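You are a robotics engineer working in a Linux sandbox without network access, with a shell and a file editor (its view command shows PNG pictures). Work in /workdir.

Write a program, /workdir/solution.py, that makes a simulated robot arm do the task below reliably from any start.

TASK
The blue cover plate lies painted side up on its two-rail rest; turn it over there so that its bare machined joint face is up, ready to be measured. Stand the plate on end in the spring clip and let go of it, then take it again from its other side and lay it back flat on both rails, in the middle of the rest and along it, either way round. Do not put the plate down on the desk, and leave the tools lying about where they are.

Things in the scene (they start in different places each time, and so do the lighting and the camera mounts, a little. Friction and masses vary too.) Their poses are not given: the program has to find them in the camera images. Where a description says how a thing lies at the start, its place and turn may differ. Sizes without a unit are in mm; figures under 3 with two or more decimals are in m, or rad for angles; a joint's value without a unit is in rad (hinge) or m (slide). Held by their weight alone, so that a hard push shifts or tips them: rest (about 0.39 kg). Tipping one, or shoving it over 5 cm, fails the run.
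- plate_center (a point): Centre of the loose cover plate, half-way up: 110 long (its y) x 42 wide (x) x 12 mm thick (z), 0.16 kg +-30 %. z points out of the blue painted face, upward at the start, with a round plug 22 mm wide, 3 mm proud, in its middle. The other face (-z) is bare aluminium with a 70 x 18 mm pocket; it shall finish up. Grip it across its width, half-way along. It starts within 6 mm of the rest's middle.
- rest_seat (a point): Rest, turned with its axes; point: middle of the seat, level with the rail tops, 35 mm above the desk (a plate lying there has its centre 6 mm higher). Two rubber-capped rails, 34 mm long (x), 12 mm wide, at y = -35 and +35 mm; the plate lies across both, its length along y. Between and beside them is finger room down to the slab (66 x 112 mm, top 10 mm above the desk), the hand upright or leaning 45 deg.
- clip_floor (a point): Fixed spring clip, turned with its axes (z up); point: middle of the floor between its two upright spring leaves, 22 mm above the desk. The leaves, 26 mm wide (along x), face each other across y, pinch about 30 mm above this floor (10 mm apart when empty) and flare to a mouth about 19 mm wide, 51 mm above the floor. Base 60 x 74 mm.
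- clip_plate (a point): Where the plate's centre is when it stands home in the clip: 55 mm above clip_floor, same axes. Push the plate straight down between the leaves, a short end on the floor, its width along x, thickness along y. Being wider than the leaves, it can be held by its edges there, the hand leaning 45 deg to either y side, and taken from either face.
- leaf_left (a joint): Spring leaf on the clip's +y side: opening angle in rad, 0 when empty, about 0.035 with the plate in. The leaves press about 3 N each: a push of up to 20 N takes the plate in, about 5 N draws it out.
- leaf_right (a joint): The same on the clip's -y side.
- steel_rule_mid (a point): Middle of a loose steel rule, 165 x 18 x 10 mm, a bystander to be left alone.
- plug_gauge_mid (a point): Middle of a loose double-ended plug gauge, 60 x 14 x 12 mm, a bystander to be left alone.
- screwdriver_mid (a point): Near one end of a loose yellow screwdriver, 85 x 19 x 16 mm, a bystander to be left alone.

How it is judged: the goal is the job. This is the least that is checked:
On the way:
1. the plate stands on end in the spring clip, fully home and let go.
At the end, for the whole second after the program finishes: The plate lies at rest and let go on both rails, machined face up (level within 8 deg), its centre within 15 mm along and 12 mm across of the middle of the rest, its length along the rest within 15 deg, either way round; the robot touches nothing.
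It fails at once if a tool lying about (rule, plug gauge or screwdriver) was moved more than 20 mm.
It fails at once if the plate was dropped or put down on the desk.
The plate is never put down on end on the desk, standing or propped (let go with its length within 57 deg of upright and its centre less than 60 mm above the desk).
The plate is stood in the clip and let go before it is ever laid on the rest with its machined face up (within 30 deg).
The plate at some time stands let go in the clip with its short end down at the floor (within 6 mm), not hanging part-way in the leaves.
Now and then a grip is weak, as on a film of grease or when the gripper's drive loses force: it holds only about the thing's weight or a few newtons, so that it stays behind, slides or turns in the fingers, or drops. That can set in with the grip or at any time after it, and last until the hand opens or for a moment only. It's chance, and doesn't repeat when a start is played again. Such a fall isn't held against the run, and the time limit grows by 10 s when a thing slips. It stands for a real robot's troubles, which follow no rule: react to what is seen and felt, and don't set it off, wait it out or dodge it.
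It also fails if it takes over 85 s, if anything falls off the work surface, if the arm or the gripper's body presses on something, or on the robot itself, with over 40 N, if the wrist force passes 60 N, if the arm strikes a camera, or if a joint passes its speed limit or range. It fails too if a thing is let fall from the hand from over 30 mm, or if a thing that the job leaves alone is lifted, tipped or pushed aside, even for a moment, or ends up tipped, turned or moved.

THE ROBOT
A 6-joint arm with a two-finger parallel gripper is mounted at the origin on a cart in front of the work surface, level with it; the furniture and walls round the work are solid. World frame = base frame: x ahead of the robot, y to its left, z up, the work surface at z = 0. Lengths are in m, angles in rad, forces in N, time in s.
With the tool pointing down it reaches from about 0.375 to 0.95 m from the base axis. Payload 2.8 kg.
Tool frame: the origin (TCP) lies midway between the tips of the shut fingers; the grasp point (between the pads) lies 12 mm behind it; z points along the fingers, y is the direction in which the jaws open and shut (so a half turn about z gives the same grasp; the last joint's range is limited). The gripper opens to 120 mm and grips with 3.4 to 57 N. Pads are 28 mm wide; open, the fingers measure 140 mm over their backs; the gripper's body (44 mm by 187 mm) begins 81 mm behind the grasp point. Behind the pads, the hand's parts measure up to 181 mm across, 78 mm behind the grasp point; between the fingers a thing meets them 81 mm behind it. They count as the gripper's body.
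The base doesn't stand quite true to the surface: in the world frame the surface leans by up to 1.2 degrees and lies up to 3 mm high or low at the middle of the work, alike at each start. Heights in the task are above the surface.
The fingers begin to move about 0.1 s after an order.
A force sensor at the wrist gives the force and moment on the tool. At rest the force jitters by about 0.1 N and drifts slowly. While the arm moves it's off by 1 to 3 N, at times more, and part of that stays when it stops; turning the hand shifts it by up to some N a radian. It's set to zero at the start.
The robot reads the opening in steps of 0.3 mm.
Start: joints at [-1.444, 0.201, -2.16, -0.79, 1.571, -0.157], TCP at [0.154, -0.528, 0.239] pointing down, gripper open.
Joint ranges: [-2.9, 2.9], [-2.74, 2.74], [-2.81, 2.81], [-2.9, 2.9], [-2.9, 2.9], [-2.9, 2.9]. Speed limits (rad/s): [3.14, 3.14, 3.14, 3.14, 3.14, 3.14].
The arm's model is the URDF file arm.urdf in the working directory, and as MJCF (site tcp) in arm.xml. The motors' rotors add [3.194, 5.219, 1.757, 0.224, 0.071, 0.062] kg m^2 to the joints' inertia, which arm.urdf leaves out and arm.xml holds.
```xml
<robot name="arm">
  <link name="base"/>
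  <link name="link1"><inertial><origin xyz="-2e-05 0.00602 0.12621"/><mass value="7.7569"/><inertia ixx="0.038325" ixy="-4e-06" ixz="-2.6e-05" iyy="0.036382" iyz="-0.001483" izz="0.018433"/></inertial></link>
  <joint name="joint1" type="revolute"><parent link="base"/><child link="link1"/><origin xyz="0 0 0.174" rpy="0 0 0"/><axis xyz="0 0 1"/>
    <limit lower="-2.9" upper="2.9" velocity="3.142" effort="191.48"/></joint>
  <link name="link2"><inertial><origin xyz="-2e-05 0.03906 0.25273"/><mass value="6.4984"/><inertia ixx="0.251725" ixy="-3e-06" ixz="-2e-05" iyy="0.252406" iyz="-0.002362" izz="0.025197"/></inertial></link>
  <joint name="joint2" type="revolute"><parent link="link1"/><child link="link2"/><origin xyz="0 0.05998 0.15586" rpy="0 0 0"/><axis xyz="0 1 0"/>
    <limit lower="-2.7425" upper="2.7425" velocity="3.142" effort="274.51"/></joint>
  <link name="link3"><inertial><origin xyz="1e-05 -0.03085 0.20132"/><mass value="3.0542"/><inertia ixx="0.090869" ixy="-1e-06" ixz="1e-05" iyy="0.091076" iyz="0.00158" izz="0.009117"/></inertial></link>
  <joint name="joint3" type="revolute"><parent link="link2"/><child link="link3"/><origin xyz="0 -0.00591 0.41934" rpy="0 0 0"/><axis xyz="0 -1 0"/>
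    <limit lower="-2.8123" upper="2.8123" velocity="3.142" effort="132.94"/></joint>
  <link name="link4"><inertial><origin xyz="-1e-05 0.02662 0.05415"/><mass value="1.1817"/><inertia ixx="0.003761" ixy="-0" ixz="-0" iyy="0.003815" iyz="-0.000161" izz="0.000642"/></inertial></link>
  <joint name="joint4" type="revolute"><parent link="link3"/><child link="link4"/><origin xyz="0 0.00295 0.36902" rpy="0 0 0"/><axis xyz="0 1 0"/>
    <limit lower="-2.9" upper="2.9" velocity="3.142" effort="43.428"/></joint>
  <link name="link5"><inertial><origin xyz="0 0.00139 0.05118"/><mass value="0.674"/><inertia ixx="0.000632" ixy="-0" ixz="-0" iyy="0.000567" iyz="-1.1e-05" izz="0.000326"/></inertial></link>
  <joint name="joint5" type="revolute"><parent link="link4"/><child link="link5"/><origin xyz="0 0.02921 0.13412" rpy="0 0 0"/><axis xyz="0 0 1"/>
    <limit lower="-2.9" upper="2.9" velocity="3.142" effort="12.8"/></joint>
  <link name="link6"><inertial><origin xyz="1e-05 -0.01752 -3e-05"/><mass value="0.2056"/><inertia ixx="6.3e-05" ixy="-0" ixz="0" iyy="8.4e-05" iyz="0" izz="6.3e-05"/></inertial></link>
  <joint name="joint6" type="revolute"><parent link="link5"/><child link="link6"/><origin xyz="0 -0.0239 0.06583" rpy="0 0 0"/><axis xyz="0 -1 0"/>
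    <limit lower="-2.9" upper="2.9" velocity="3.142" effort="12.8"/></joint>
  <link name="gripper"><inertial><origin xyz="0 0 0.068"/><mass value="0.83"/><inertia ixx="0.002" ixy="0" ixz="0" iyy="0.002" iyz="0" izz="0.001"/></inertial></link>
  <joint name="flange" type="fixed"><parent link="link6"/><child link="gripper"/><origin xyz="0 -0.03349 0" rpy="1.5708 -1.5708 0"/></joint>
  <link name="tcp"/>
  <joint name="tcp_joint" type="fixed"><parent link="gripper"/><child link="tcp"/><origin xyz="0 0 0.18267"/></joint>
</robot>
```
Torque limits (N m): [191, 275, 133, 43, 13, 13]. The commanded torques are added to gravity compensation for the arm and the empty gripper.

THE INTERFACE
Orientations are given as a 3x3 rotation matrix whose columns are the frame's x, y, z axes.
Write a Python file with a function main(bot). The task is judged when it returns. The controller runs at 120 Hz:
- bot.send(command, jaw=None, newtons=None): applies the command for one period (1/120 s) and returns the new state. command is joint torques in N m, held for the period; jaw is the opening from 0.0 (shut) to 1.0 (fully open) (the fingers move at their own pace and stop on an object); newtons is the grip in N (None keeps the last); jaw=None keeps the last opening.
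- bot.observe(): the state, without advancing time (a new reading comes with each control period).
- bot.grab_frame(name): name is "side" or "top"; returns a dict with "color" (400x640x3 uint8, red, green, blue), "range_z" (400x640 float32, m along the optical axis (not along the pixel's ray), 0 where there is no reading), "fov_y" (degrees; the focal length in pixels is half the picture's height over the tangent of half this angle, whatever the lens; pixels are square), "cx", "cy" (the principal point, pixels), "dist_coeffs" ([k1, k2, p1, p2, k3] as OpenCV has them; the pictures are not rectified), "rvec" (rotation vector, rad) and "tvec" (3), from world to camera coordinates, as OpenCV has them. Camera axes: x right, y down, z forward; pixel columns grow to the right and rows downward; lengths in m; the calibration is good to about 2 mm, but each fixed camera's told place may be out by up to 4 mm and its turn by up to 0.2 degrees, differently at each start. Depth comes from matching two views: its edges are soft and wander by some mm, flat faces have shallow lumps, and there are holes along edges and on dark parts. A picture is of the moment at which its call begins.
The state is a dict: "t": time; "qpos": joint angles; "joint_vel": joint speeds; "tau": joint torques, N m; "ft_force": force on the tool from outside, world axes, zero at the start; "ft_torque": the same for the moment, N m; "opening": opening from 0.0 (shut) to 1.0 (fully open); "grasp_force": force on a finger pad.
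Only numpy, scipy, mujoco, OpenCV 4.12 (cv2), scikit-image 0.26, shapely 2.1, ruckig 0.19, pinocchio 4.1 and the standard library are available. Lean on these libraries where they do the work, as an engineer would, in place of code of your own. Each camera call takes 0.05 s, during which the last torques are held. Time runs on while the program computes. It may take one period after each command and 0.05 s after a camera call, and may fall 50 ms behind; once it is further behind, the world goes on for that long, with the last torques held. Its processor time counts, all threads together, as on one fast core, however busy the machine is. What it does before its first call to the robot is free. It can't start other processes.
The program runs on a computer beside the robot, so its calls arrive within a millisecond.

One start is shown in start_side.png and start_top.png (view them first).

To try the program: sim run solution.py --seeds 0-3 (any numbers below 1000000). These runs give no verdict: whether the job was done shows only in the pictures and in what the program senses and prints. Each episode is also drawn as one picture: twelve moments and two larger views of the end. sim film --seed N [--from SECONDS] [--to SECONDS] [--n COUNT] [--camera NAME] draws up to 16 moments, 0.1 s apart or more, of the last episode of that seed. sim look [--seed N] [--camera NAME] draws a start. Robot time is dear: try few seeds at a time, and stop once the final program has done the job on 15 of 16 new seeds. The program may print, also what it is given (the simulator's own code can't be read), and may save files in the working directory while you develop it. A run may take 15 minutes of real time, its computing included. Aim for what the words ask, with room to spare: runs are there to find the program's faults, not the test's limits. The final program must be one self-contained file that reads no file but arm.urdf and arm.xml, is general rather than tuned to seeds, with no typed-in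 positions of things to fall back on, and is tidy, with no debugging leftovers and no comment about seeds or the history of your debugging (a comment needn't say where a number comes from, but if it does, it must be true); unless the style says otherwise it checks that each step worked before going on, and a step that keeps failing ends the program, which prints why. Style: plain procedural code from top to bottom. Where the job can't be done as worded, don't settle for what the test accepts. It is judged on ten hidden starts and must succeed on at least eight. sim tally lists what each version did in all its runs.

View /workdir/start_side.png

View /workdir/start_top.png

```bash
cd /workdir; ls -la; cat arm.xml; sim --help; nproc; python -V
```

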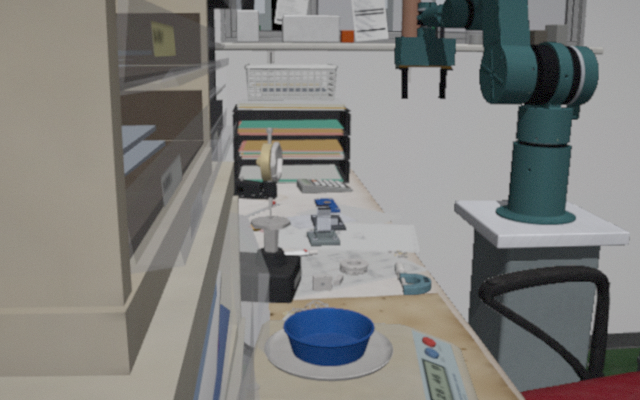

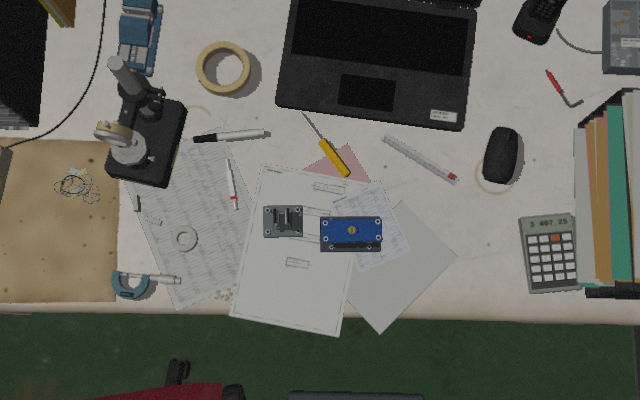

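```text
total 780
drwxr-xr-x  3 agent agent   4096 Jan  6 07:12 .
drwxr-xr-x 23 root  root    4096 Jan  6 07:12 ..
-rw-r--r--  1 agent agent   3051 Jan  1  1970 arm.urdf
-rw-r--r--  1 agent agent   2091 Jan  1  1970 arm.xml
drwxr-xr-x  2 agent agent   4096 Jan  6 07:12 pics
-rw-r--r--  1 agent agent 372713 Jan  1  1970 start_side.png
-rw-r--r--  1 agent agent 402227 Jan  1  1970 start_top.png
<mujoco model="arm">
  <compiler angle="radian" eulerseq="XYZ"/>
  <worldbody>
    <body name="link1" pos="0 0 0.174" euler="0 0 0">
      <joint name="joint1" axis="0 0 1" range="-2.9 2.9" armature="3.19"/>
      <inertial pos="-2e-05 0.00602 0.12621" mass="7.7569" fullinertia="0.038325 0.036382 0.018433 -4e-06 -2.6e-05 -0.001483"/>
      <body name="link2" pos="0 0.05998 0.15586" euler="0 0 0">
        <joint name="joint2" axis="0 1 0" range="-2.7425 2.7425" armature="5.22"/>
        <inertial pos="-2e-05 0.03906 0.25273" mass="6.4984" fullinertia="0.251725 0.252406 0.025197 -3e-06 -2e-05 -0.002362"/>
        <body name="link3" pos="0 -0.00591 0.41934" euler="0 0 0">
          <joint name="joint3" axis="0 -1 0" range="-2.8123 2.8123" armature="1.76"/>
          <inertial pos="1e-05 -0.03085 0.20132" mass="3.0542" fullinertia="0.090869 0.091076 0.009117 -1e-06 1e-05 0.00158"/>
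          <body name="link4" pos="0 0.00295 0.36902" euler="0 0 0">
            <joint name="joint4" axis="0 1 0" range="-2.9 2.9" armature="0.224"/>
            <inertial pos="-1e-05 0.02662 0.05415" mass="1.1817" fullinertia="0.003761 0.003815 0.000642 -0 -0 -0.000161"/>
            <body name="link5" pos="0 0.02921 0.13412" euler="0 0 0">
              <joint name="joint5" axis="0 0 1" range="-2.9 2.9" armature="0.0714"/>
              <inertial pos="0 0.00139 0.05118" mass="0.674" fullinertia="0.000632 0.000567 0.000326 -0 -0 -1.1e-05"/>
              <body name="link6" pos="0 -0.0239 0.06583" euler="0 0 0">
                <joint name="joint6" axis="0 -1 0" range="-2.9 2.9" armature="0.0624"/>
                <inertial pos="1e-05 -0.01752 -3e-05" mass="0.2056" fullinertia="6.3e-05 8.4e-05 6.3e-05 -0 0 0"/>
                <body name="gripper" pos="0 -0.03349 0" euler="1.5708 -1.5708 0">
                  <inertial pos="0 0 0.068" mass="0.83" diaginertia="0.002 0.002 0.001"/>
                  <site name="tcp" pos="0 0 0.18267"/>
                </body>
              </body>
            </body>
          </body>
        </body>
      </body>
    </body>
  </worldbody>
</mujoco>usage: sim [-h] {run,look,film,tally} ...

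positional arguments:
  {run,look,film,tally}

options:
  -h, --help            show this help message and exit
4
Python 3.13.15
```

```bash
cd /workdir; sim run --help; sim look --help; sim film --help; sim tally --help; for s in 1 2 3; do sim look --seed $s; done; ls pics
```

```text
usage: sim run [-h] [--seeds SEEDS] [--film] program

positional arguments:
  program

options:
  -h, --help     show this help message and exit
  --seeds SEEDS
  --film
usage: sim look [-h] [--seed SEED] [--camera CAMERA]

options:
  -h, --help       show this help message and exit
  --seed SEED
  --camera CAMERA
usage: sim film [-h] [--seed SEED] [--from START] [--to STOP] [--n N]
                [--camera CAMERA]

options:
  -h, --help       show this help message and exit
  --seed SEED
  --from START
  --to STOP
  --n N
  --camera CAMERA
usage: sim tally [-h] [program]

positional arguments:
  program

options:
  -h, --help  show this help message and exit
picture: /workdir/pics/look_1.png
picture: /workdir/pics/look_2.png
picture: /workdir/pics/look_3.png
look_1.png
look_2.png
look_3.png
```

```bash
cd /workdir; mkdir -p data; cat > cap.py <<'E'
import numpy as np, pickle, time, os
def main(bot):
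    s=bot.observe(); print(s)
    fr=[bot.grab_frame(n) for n in ("top","top","top","side")]
    for f in fr[2:]: print({k:v for k,v in f.items() if k not in("color","range_z")})
    n=int(time.time()*1000)
    pickle.dump(fr,open(f"data/c{n}.pkl","wb"))
E
sim run cap.py --seeds 0-7; ls data pics
```

View /workdir/pics/look_1.png

```text
seed 0: ran (1.5 s)
  peaks (forces smoothed over 0.04 s; joint_speed as a share of its limit): {'wrist_N': 0.56, 'joint_speed': 0.01}
  printed:
    {'t': 0.0, 'qpos': array([-1.44427916,  0.2054185 , -2.16648202, -0.7862617 ,  1.57089286,
           -0.15744108]), 'joint_vel': array([ 0.0018857 , -0.00109022, -0.00380821, -0.00158107, -0.00313873,
           -0.00012411]), 'tau': array([-4.22966147e-01, -2.32683970e+01,  1.49399359e+01, -3.59499310e+00,
           -2.25002972e-02,  7.47565750e-03]), 'ft_force': array([0., 0., 0.]), 'ft_torque': array([-5.58619361e-05, -7.85995288e-04,  4.75456724e-04]), 'grasp_force': 0.0, 'opening': 1.0005163224516989}
    {'fov_y': 30.101016037417594, 'cx': 323.44500585262483, 'cy': 194.64629323708792, 'dist_coeffs': array([0.0851817, 0.       , 0.       , 0.       , 0.       ]), 'rvec': array([ 2.11380132, -2.10564909,  0.22116861]), 'tvec': array([0.13516612, 0.5673169 , 1.2736599 ])}
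    {'fov_y': 34.52705768714432, 'cx': 311.088884356351, 'cy': 196.17862222955443, 'dist_coeffs': array([-0.09203551,  0.        ,  0.        ,  0.        ,  0.        ]), 'rvec': array([ 0.08817689,  2.43416255, -1.9774622 ]), 'tvec': array([0.54247821, 0.03398352, 1.47898739])}
seed 1: ran (1.5 s)
  peaks (forces smoothed over 0.04 s; joint_speed as a share of its limit): {'wrist_N': 0.56, 'joint_speed': 0.01}
  printed:
    {'t': 0.0, 'qpos': array([-1.44425997,  0.2054361 , -2.16650879, -0.7862808 ,  1.57089828,
           -0.1573903 ]), 'joint_vel': array([-0.00070783,  0.00073804, -0.00325506, -0.00017625,  0.00407826,
            0.00314833]), 'tau': array([-4.18910285e-01, -2.32929228e+01,  1.49491928e+01, -3.59221553e+00,
           -1.83253081e-03,  1.74114084e-02]), 'ft_force': array([0., 0., 0.]), 'ft_torque': array([0.00911013, 0.00607307, 0.0034328 ]), 'grasp_force': 0.0, 'opening': 1.0005163224516989}
    {'fov_y': 30.101016037417594, 'cx': 323.44500585262483, 'cy': 194.64629323708792, 'dist_coeffs': array([0.0851817, 0.       , 0.       , 0.       , 0.       ]), 'rvec': array([ 2.10472122, -2.14533458,  0.20062596]), 'tvec': array([0.1278924 , 0.53460312, 1.28477611])}
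    {'fov_y': 34.52705768714432, 'cx': 311.088884356351, 'cy': 196.17862222955443, 'dist_coeffs': array([-0.09203551,  0.        ,  0.        ,  0.        ,  0.        ]), 'rvec': array([ 0.10042316,  2.44628885, -1.94052837]), 'tvec': array([0.53624594, 0.02222307, 1.49902606])}
seed 2: ran (1.5 s)
  peaks (forces smoothed over 0.04 s; joint_speed as a share of its limit): {'wrist_N': 0.56, 'joint_speed': 0.01}
  printed:
    {'t': 0.0, 'qpos': array([-1.44423413,  0.20543675, -2.16649644, -0.78626349,  1.57087739,
           -0.1573749 ]), 'joint_vel': array([-0.00117553, -0.00160356,  0.00233257,  0.00133301,  0.00226099,
           -0.00288184]), 'tau': array([-4.22898957e-01, -2.33094093e+01,  1.49392050e+01, -3.59536595e+00,
           -2.08031963e-02, -1.34782092e-02]), 'ft_force': array([0., 0., 0.]), 'ft_torque': array([-0.00013985,  0.0013235 ,  0.00099805]), 'grasp_force': 0.0, 'opening': 1.0005163224516989}
    {'fov_y': 30.101016037417594, 'cx': 323.44500585262483, 'cy': 194.64629323708792, 'dist_coeffs': array([0.0851817, 0.       , 0.       , 0.       , 0.       ]), 'rvec': array([ 2.07807959, -2.14078789,  0.20689501]), 'tvec': array([0.14107592, 0.54675943, 1.30220616])}
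    {'fov_y': 34.52705768714432, 'cx': 311.088884356351, 'cy': 196.17862222955443, 'dist_coeffs': array([-0.09203551,  0.        ,  0.        ,  0.        ,  0.        ]), 'rvec': array([ 0.10131897,  2.44946628, -1.96395738]), 'tvec': array([0.56139468, 0.02697014, 1.48434575])}
seed 3: ran (1.5 s)
  peaks (forces smoothed over 0.04 s; joint_speed as a share of its limit): {'wrist_N': 0.56, 'joint_speed': 0.01}
  printed:
    {'t': 0.0, 'qpos': array([-1.44425275,  0.2054333 , -2.16651562, -0.78626567,  1.57092412,
           -0.15740042]), 'joint_vel': array([-0.00179317,  0.00195079,  0.00035803,  0.00207958, -0.00075243,
           -0.0020011 ]), 'tau': array([-4.38552931e-01, -2.33371082e+01,  1.49349914e+01, -3.57438278e+00,
           -1.19773464e-02, -2.68779383e-03]), 'ft_force': array([0., 0., 0.]), 'ft_torque': array([-0.0071719 ,  0.00112332,  0.00546732]), 'grasp_force': 0.0, 'opening': 1.0005163224516989}
    {'fov_y': 30.101016037417594, 'cx': 323.44500585262483, 'cy': 194.64629323708792, 'dist_coeffs': array([0.0851817, 0.       , 0.       , 0.       , 0.       ]), 'rvec': array([ 2.1020988 , -2.13010026,  0.19525893]), 'tvec': array([0.13360343, 0.54809238, 1.30108774])}
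    {'fov_y': 34.52705768714432, 'cx': 311.088884356351, 'cy': 196.17862222955443, 'dist_coeffs': array([-0.09203551,  0.        ,  0.        ,  0.        ,  0.        ]), 'rvec': array([ 0.02843347,  2.43861317, -1.93904081]), 'tvec': array([0.55039988, 0.04254803, 1.4747379 ])}
seed 4: ran (1.5 s)
  peaks (forces smoothed over 0.04 s; joint_speed as a share of its limit): {'wrist_N': 0.56, 'joint_speed': 0.01}
  printed:
    {'t': 0.0, 'qpos': array([-1.44425544,  0.20543691, -2.16650186, -0.78625028,  1.57090228,
           -0.15740173]), 'joint_vel': array([-0.00039965,  0.00096502, -0.00111917, -0.00169425, -0.00174255,
            0.00076802]), 'tau': array([-4.26160731e-01, -2.33239210e+01,  1.49349076e+01, -3.58794896e+00,
           -3.75297223e-02, -1.02404680e-02]), 'ft_force': array([0., 0., 0.]), 'ft_torque': array([ 0.00127224, -0.00237951,  0.01113494]), 'grasp_force': 0.0, 'opening': 1.0005163224516989}
    {'fov_y': 30.101016037417594, 'cx': 323.44500585262483, 'cy': 194.64629323708792, 'dist_coeffs': array([0.0851817, 0.       , 0.       , 0.       , 0.       ]), 'rvec': array([ 2.07718468, -2.14321698,  0.22711952]), 'tvec': array([0.13232652, 0.56804876, 1.26748075])}
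    {'fov_y': 34.52705768714432, 'cx': 311.088884356351, 'cy': 196.17862222955443, 'dist_coeffs': array([-0.09203551,  0.        ,  0.        ,  0.        ,  0.        ]), 'rvec': array([ 0.02507779,  2.42856781, -1.95452635]), 'tvec': array([0.56082918, 0.0670601 , 1.48614773])}
seed 5: ran (1.5 s)
  peaks (forces smoothed over 0.04 s; joint_speed as a share of its limit): {'wrist_N': 0.56, 'joint_speed': 0.01}
  printed:
    {'t': 0.0, 'qpos': array([-1.4442513 ,  0.20541655, -2.16650685, -0.78629494,  1.57090593,
           -0.15742585]), 'joint_vel': array([ 0.00102936,  0.00403506, -0.00188086, -0.00336758,  0.00114436,
           -0.00018308]), 'tau': array([-4.24310713e-01, -2.33582001e+01,  1.49161742e+01, -3.57932849e+00,
           -4.25495710e-02,  8.70187127e-03]), 'ft_force': array([0., 0., 0.]), 'ft_torque': array([-0.01071617, -0.00376899, -0.00091424]), 'grasp_force': 0.0, 'opening': 1.0005163224516989}
    {'fov_y': 30.101016037417594, 'cx': 323.44500585262483, 'cy': 194.64629323708792, 'dist_coeffs': array([0.0851817, 0.       , 0.       , 0.       , 0.       ]), 'rvec': array([ 2.06523845, -2.14418974,  0.22548319]), 'tvec': array([0.14264638, 0.55338862, 1.29801675])}
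    {'fov_y': 34.52705768714432, 'cx': 311.088884356351, 'cy': 196.17862222955443, 'dist_coeffs': array([-0.09203551,  0.        ,  0.        ,  0.        ,  0.        ]), 'rvec': array([ 0.12451741,  2.4399339 , -1.95144212]), 'tvec': array([0.53806699, 0.01333541, 1.49045796])}
seed 6: ran (1.5 s)
  peaks (forces smoothed over 0.04 s; joint_speed as a share of its limit): {'wrist_N': 0.56, 'joint_speed': 0.01}
  printed:
    {'t': 0.0, 'qpos': array([-1.44428089,  0.2054134 , -2.16650755, -0.7862739 ,  1.57087101,
           -0.15737821]), 'joint_vel': array([-0.00201723,  0.00331045,  0.00022389, -0.00199038, -0.00121305,
            0.00104782]), 'tau': array([-4.31976619e-01, -2.33258950e+01,  1.49379675e+01, -3.57042169e+00,
           -2.90352324e-03,  8.35768864e-03]), 'ft_force': array([0., 0., 0.]), 'ft_torque': array([ 0.00132545, -0.00717143,  0.00494496]), 'grasp_force': 0.0, 'opening': 1.0005163224516989}
    {'fov_y': 30.101016037417594, 'cx': 323.44500585262483, 'cy': 194.64629323708792, 'dist_coeffs': array([0.0851817, 0.       , 0.       , 0.       , 0.       ]), 'rvec': array([ 2.13580075, -2.08862628,  0.20524937]), 'tvec': array([0.1037752 , 0.54798347, 1.30363853])}
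    {'fov_y': 34.52705768714432, 'cx': 311.088884356351, 'cy': 196.17862222955443, 'dist_coeffs': array([-0.09203551,  0.        ,  0.        ,  0.        ,  0.        ]), 'rvec': array([ 0.07356978,  2.45368277, -1.93582765]), 'tvec': array([0.54106205, 0.02374897, 1.47994237])}
seed 7: ran (1.5 s)
  peaks (forces smoothed over 0.04 s; joint_speed as a share of its limit): {'wrist_N': 0.56, 'joint_speed': 0.01}
  printed:
    {'t': 0.0, 'qpos': array([-1.44427385,  0.20543756, -2.16651164, -0.78630231,  1.57090244,
           -0.15741963]), 'joint_vel': array([-0.0014853 ,  0.00021858,  0.00014576,  0.0003176 ,  0.00309832,
           -0.00229202]), 'tau': array([ -0.42664638, -23.30480789,  14.92280797,  -3.55258488,
            -0.03513435,  -0.026016  ]), 'ft_force': array([0., 0., 0.]), 'ft_torque': array([ 0.00845099, -0.00294566, -0.00780283]), 'grasp_force': 0.0, 'opening': 1.0005163224516989}
    {'fov_y': 30.101016037417594, 'cx': 323.44500585262483, 'cy': 194.64629323708792, 'dist_coeffs': array([0.0851817, 0.       , 0.       , 0.       , 0.       ]), 'rvec': array([ 2.1145584 , -2.14614458,  0.22903617]), 'tvec': array([0.11012695, 0.54471619, 1.27964737])}
    {'fov_y': 34.52705768714432, 'cx': 311.088884356351, 'cy': 196.17862222955443, 'dist_coeffs': array([-0.09203551,  0.        ,  0.        ,  0.        ,  0.        ]), 'rvec': array([ 0.04307918,  2.41263875, -1.96851991]), 'tvec': array([0.54398459, 0.05840815, 1.45774639])}
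8 run
data:
c1799219575972.pkl
c1799219576001.pkl
c1799219576242.pkl
c1799219577416.pkl
c1799219586603.pkl
c1799219588098.pkl
c1799219588301.pkl
c1799219589926.pkl

pics:
look_1.png
look_2.png
look_3.png
```

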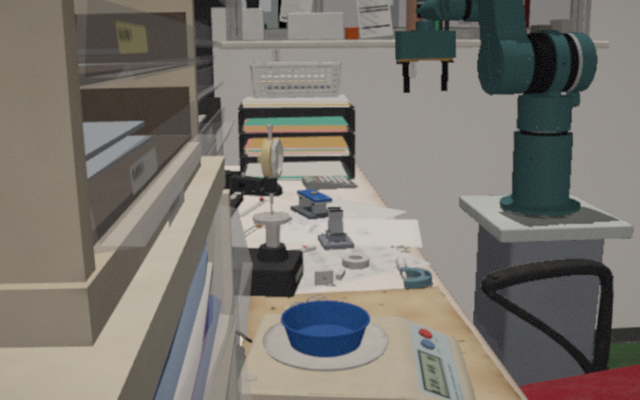

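```bash
cd /workdir; cat > v.py <<'E'
import numpy as np, pickle, glob, cv2
def cam(f):
    fl=200/np.tan(np.radians(f['fov_y'])/2)
    K=np.array([[fl,0,f['cx']],[0,fl,f['cy']],[0,0,1]]);R=cv2.Rodrigues(np.array(f['rvec']))[0];return K,R,np.array(f['tvec'])
def cloud(f):
    K,R,t=cam(f)
    uv=np.stack(np.meshgrid(np.arange(640),np.arange(400)),-1).reshape(-1,1,2).astype(np.float32)
    n=cv2.undistortPoints(uv,K,f['dist_coeffs']).reshape(400,640,2)
    P=np.dstack([n,np.ones((400,640))])*f['range_z'][...,None]
    return (P-t)@R
if __name__=="__main__":
  rows=[];rs=[]
  for fn in sorted(glob.glob('data/c*.pkl')):
    fr=pickle.load(open(fn,'rb'));f=fr[0];P=cloud(f)
    K,R,t=cam(f);print(-R.T@t,-cam(fr[3])[1].T@cam(fr[3])[2], (fr[0]['range_z']-fr[1]['range_z'])[200:250,250:400].std())
    z=P[...,2];h=cv2.applyColorMap(np.clip((z+.005)/.085*255,0,255).astype(np.uint8),cv2.COLORMAP_TURBO);h[f['range_z']==0]=0
    c=f['color'][...,::-1]
    rows.append(cv2.resize(np.hstack([c[160:290,220:430],h[160:290,220:430]]),None,fx=3.5,fy=3.5,interpolation=cv2.INTER_NEAREST))
    f=fr[3];z=cloud(f)[...,2];h=cv2.applyColorMap(np.clip((z+.005)/.085*255,0,255).astype(np.uint8),cv2.COLORMAP_TURBO);h[f['range_z']==0]=0
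    rs.append(cv2.resize(np.hstack([f['color'][170:270,270:370,::-1],h[170:270,270:370]]),None,fx=4,fy=4,interpolation=cv2.INTER_NEAREST))
  cv2.imwrite('a.png',np.vstack(rows[:4]));cv2.imwrite('b.png',np.vstack(rows[4:]))
  cv2.imwrite('c.png',np.hstack([np.vstack(rs[:4]),np.vstack(rs[4:])]))
E
python v.py
```

View /workdir/a.png

View /workdir/b.png

View /workdir/c.png

```text
[0.29047305 0.12329936 1.36133364] [0.61455425 1.41939066 0.37787027] 0.16824579
[0.27452731 0.11663093 1.38766752] [0.61917187 1.41312576 0.37266   ] 0.15424538
[0.2900897  0.11609744 1.38327647] [0.59684583 1.40979059 0.3686025 ] 0.14753923
[0.28817246 0.13473395 1.36423285] [0.5974332  1.41427875 0.35458477] 0.12879692
[0.29229708 0.12180599 1.35883143] [0.60365652 1.42134809 0.37819294] 0.12624213
[0.27424914 0.10302128 1.38733652] [0.60070442 1.40725549 0.37726352] 0.16965625
[0.26557607 0.12224231 1.38778983] [0.62687589 1.40945008 0.36281669] 0.1423645
[0.29236179 0.13329622 1.35760737] [0.59984485 1.39417532 0.34758683] 0.1382001
```

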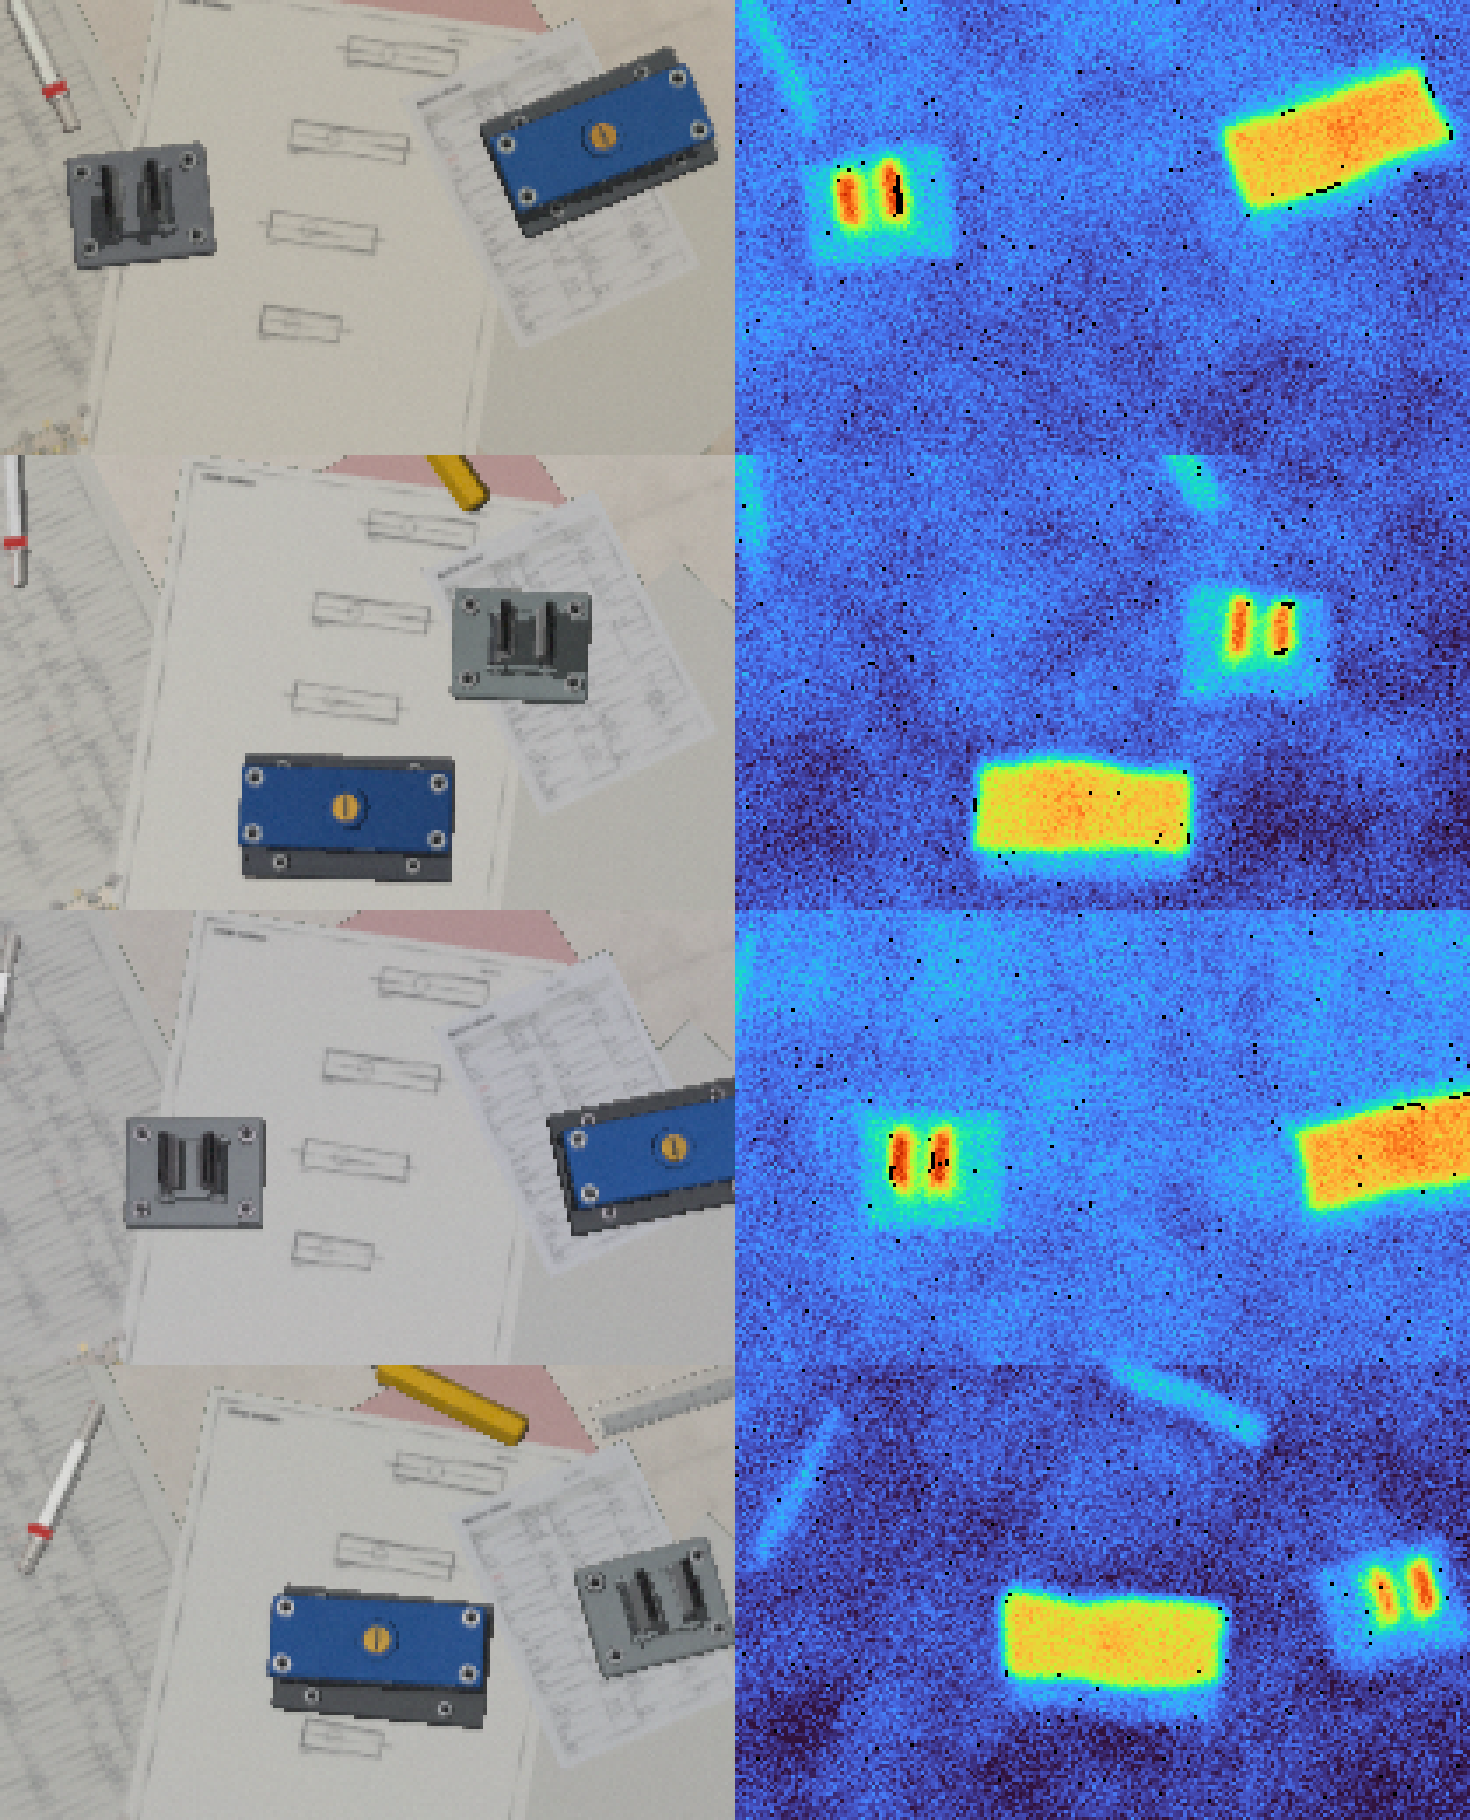

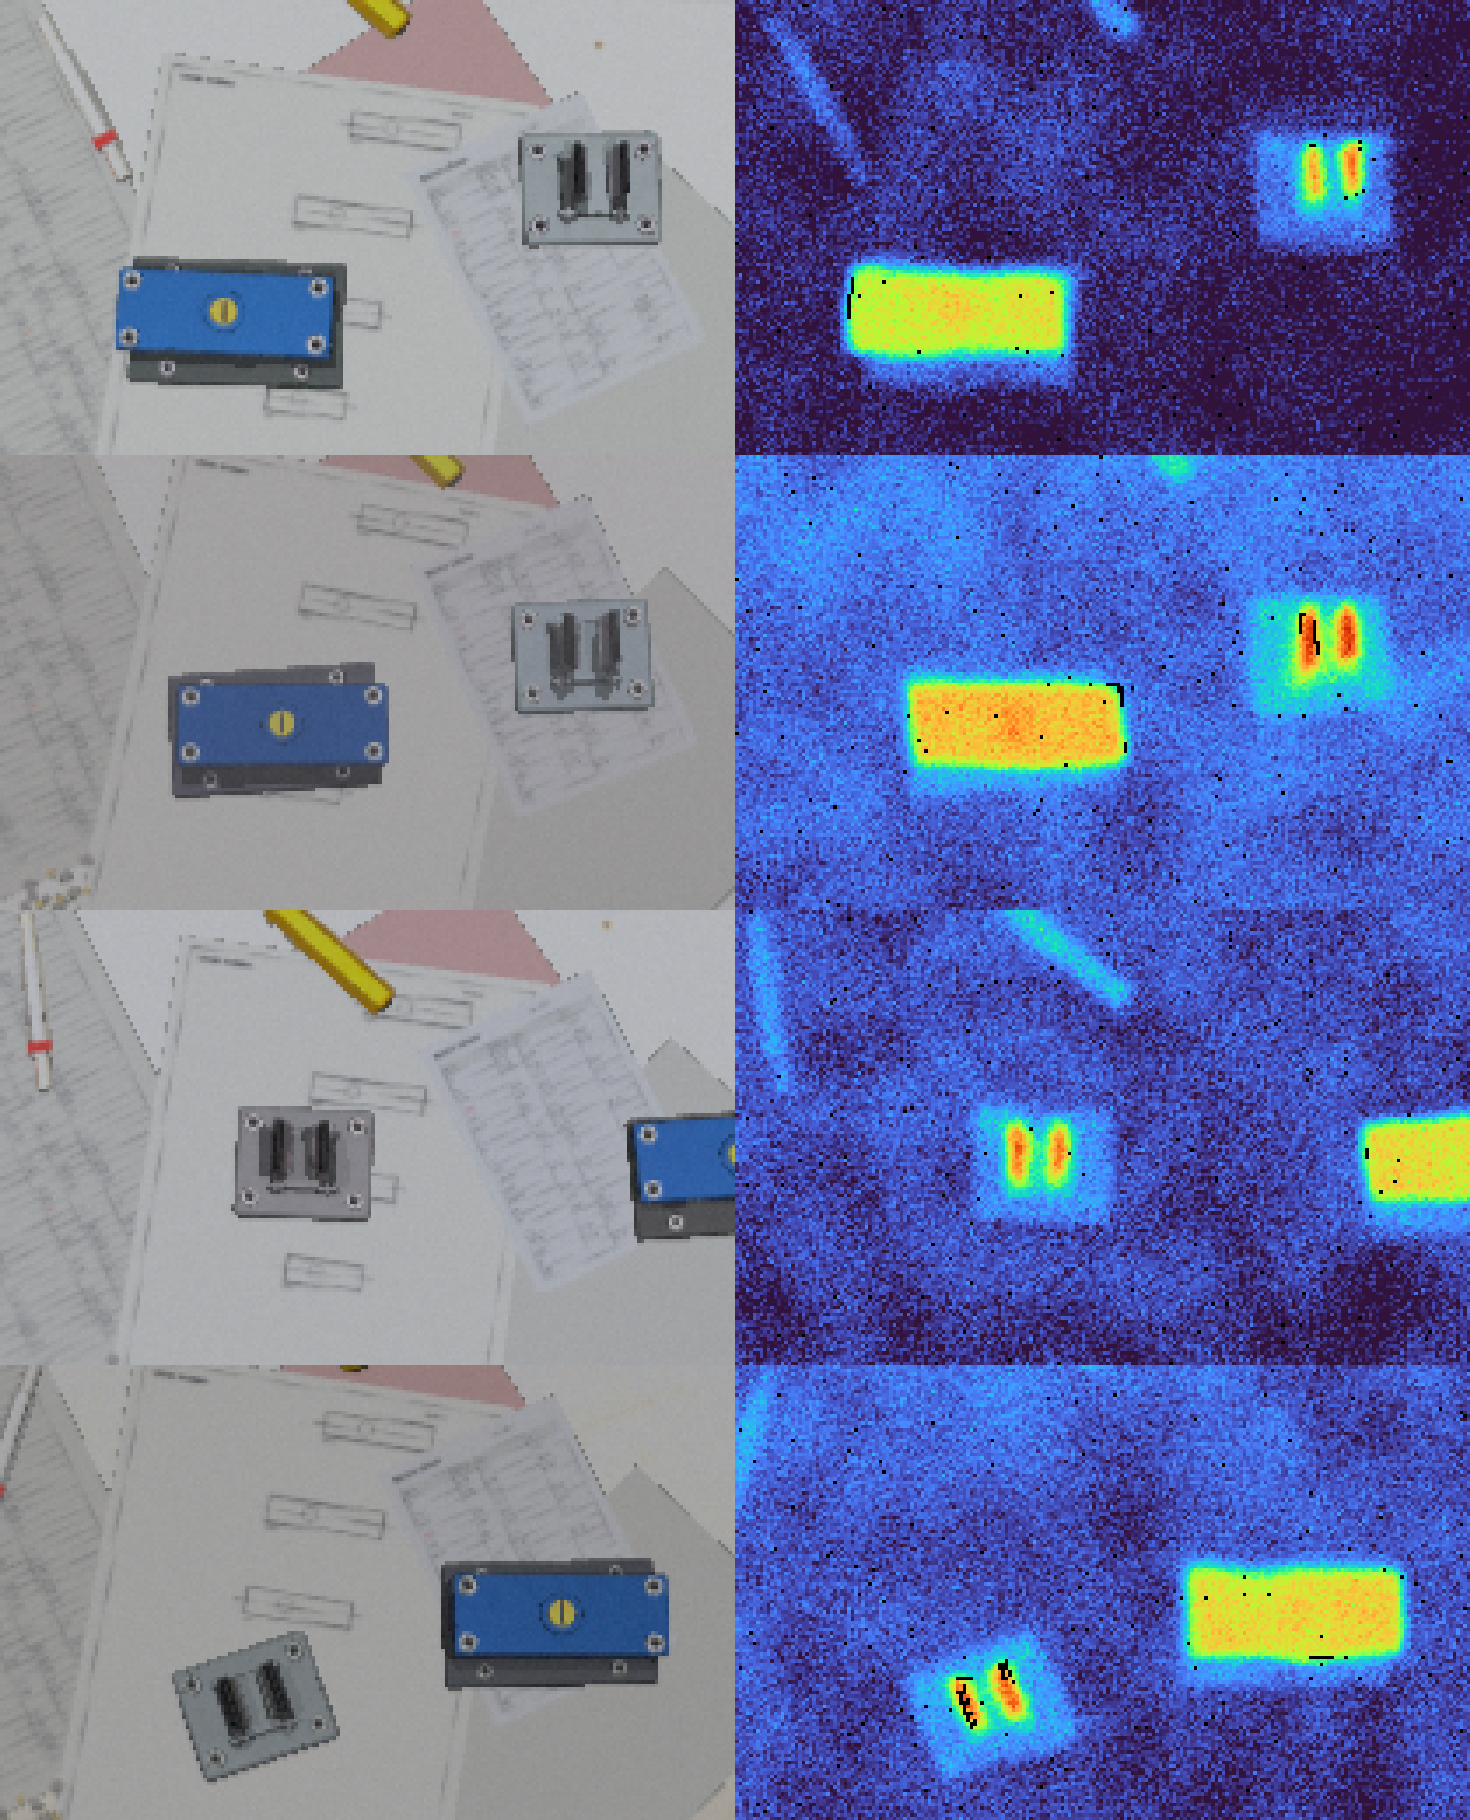

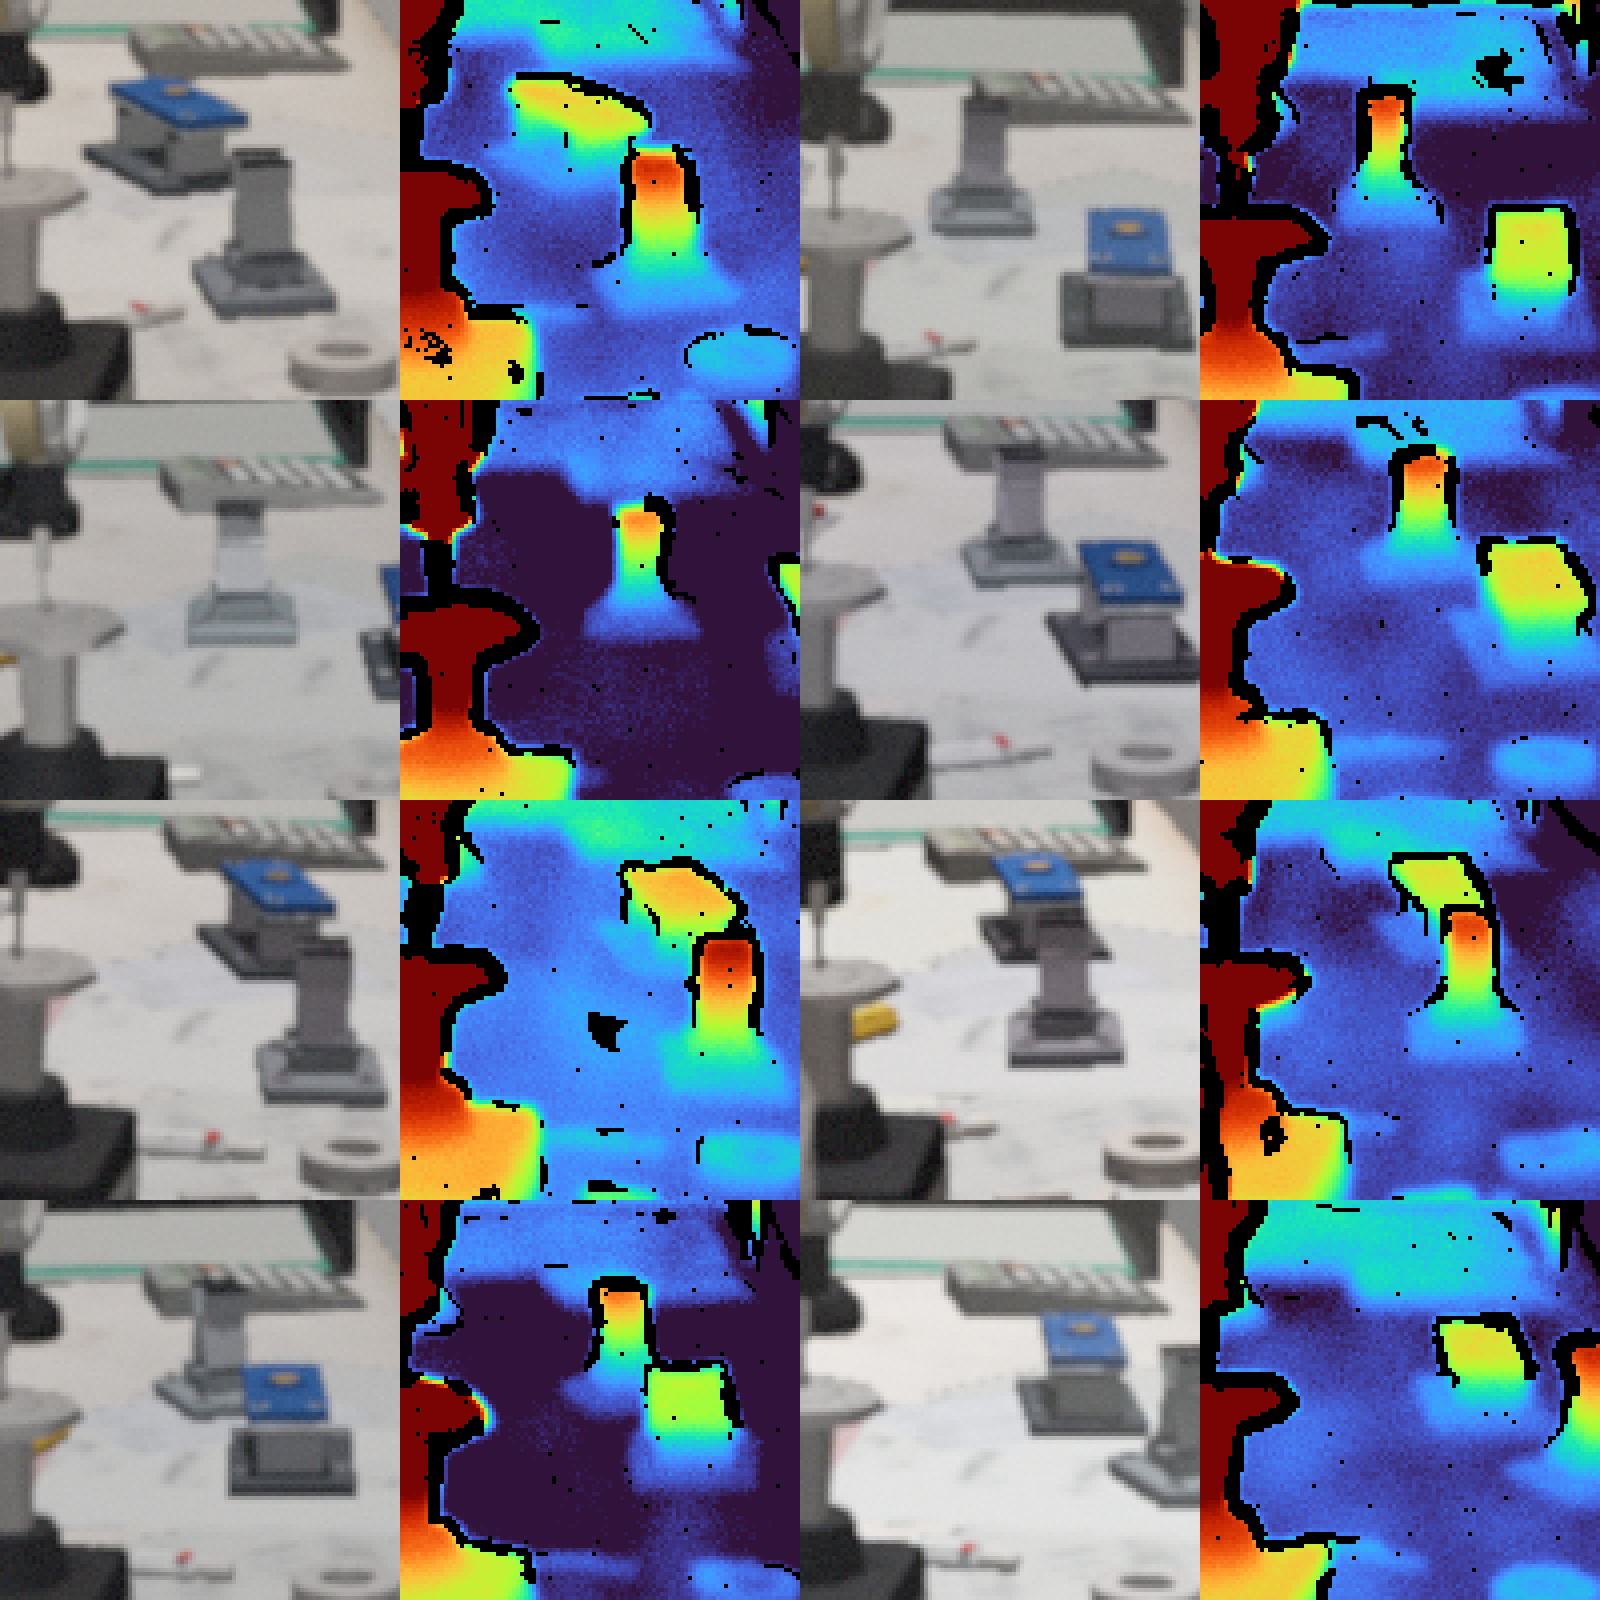

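```bash
cd /workdir; cat > v2.py <<'E'
from v import *
fns=sorted(glob.glob('data/c*.pkl'))
fr=pickle.load(open(fns[0],'rb'))
S=1000
H=np.zeros((900,1400));C=np.zeros((900,1400,3),np.uint8)
for f in fr:
    P=cloud(f)[f['range_z']>0];c=f['color'][f['range_z']>0]
    o=np.argsort(P[:,2]);P=P[o];c=c[o]
    i=((1.1-P[:,0])*S).astype(int);j=((.7-P[:,1])*S).astype(int);k=(i>=0)&(i<899)&(j>=0)&(j<1399)
    for a in(0,1):
      for b in (0,1): np.maximum.at(H,(i[k]+a,j[k]+b),P[k,2])
h=cv2.applyColorMap(np.clip(H/.4*255,0,255).astype(np.uint8),cv2.COLORMAP_TURBO)
for x in np.arange(.2,1.1,.1): cv2.line(h,(0,int((1.1-x)*S)),(1400,int((1.1-x)*S)),(255,255,255));cv2.putText(h,f"{x:.1f}",(0,int((1.1-x)*S)),0,.6,(255,255,255))
for y in np.arange(-.6,.7,.1): cv2.line(h,(int((.7-y)*S),0),(int((.7-y)*S),900),(255,255,255));cv2.putText(h,f"{y:.1f}",(int((.7-y)*S),20),0,.6,(255,255,255))
cv2.imwrite('a.png',h)
for fn in fns:
  fr=pickle.load(open(fn,'rb'))
  for f in (fr[0],fr[1],fr[3]):
    P=cloud(f)[f['range_z']>0];P=P[(P[:,0]>.4)&(P[:,0]<.7)&(abs(P[:,1])<.3)&(abs(P[:,2])<.03)]
    k=np.ones(len(P),bool);A=np.c_[P[:,0]-.53,P[:,1],np.ones(len(P))]
    for it in range(8):
        w=np.linalg.lstsq(A[k],P[k,2],rcond=None)[0];k=abs(A@w-P[:,2])<.005
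    print(np.degrees(w[:2]).round(2),(w[2]*1e3).round(1),(A@w-P[:,2])[k].std().round(4),end=' | ')
  print()
E
python v2.py
```

View /workdir/a.png

```text
[0.81 0.53] 5.6 0.0025 | [0.88 0.52] 5.6 0.0025 | [1.04 0.37] 2.5 0.0021 | 
[1.12 0.38] 3.4 0.0025 | [0.98 0.39] 3.6 0.0025 | [1.48 0.57] -7.3 0.0021 | 
[0.82 0.19] 8.4 0.0025 | [0.9  0.17] 8.3 0.0025 | [1.26 0.37] 7.3 0.0022 | 
[0.89 0.39] 0.6 0.0025 | [0.87 0.45] 0.8 0.0025 | [0.77 0.35] -6.5 0.002 | 
[0.73 0.45] -4.0 0.0025 | [0.76 0.4 ] -3.8 0.0025 | [0.96 0.5 ] -2.5 0.0021 | 
[1.06 0.23] 5.7 0.0025 | [0.92 0.22] 5.7 0.0025 | [0.93 0.28] 0.9 0.0018 | 
[0.7  0.33] 0.9 0.0025 | [0.78 0.31] 0.6 0.0025 | [1.79 0.62] 0.9 0.0018 | 
[1.21 0.4 ] 2.1 0.0025 | [1.12 0.37] 2.0 0.0025 | [1.45 0.33] 1.7 0.002 |
```

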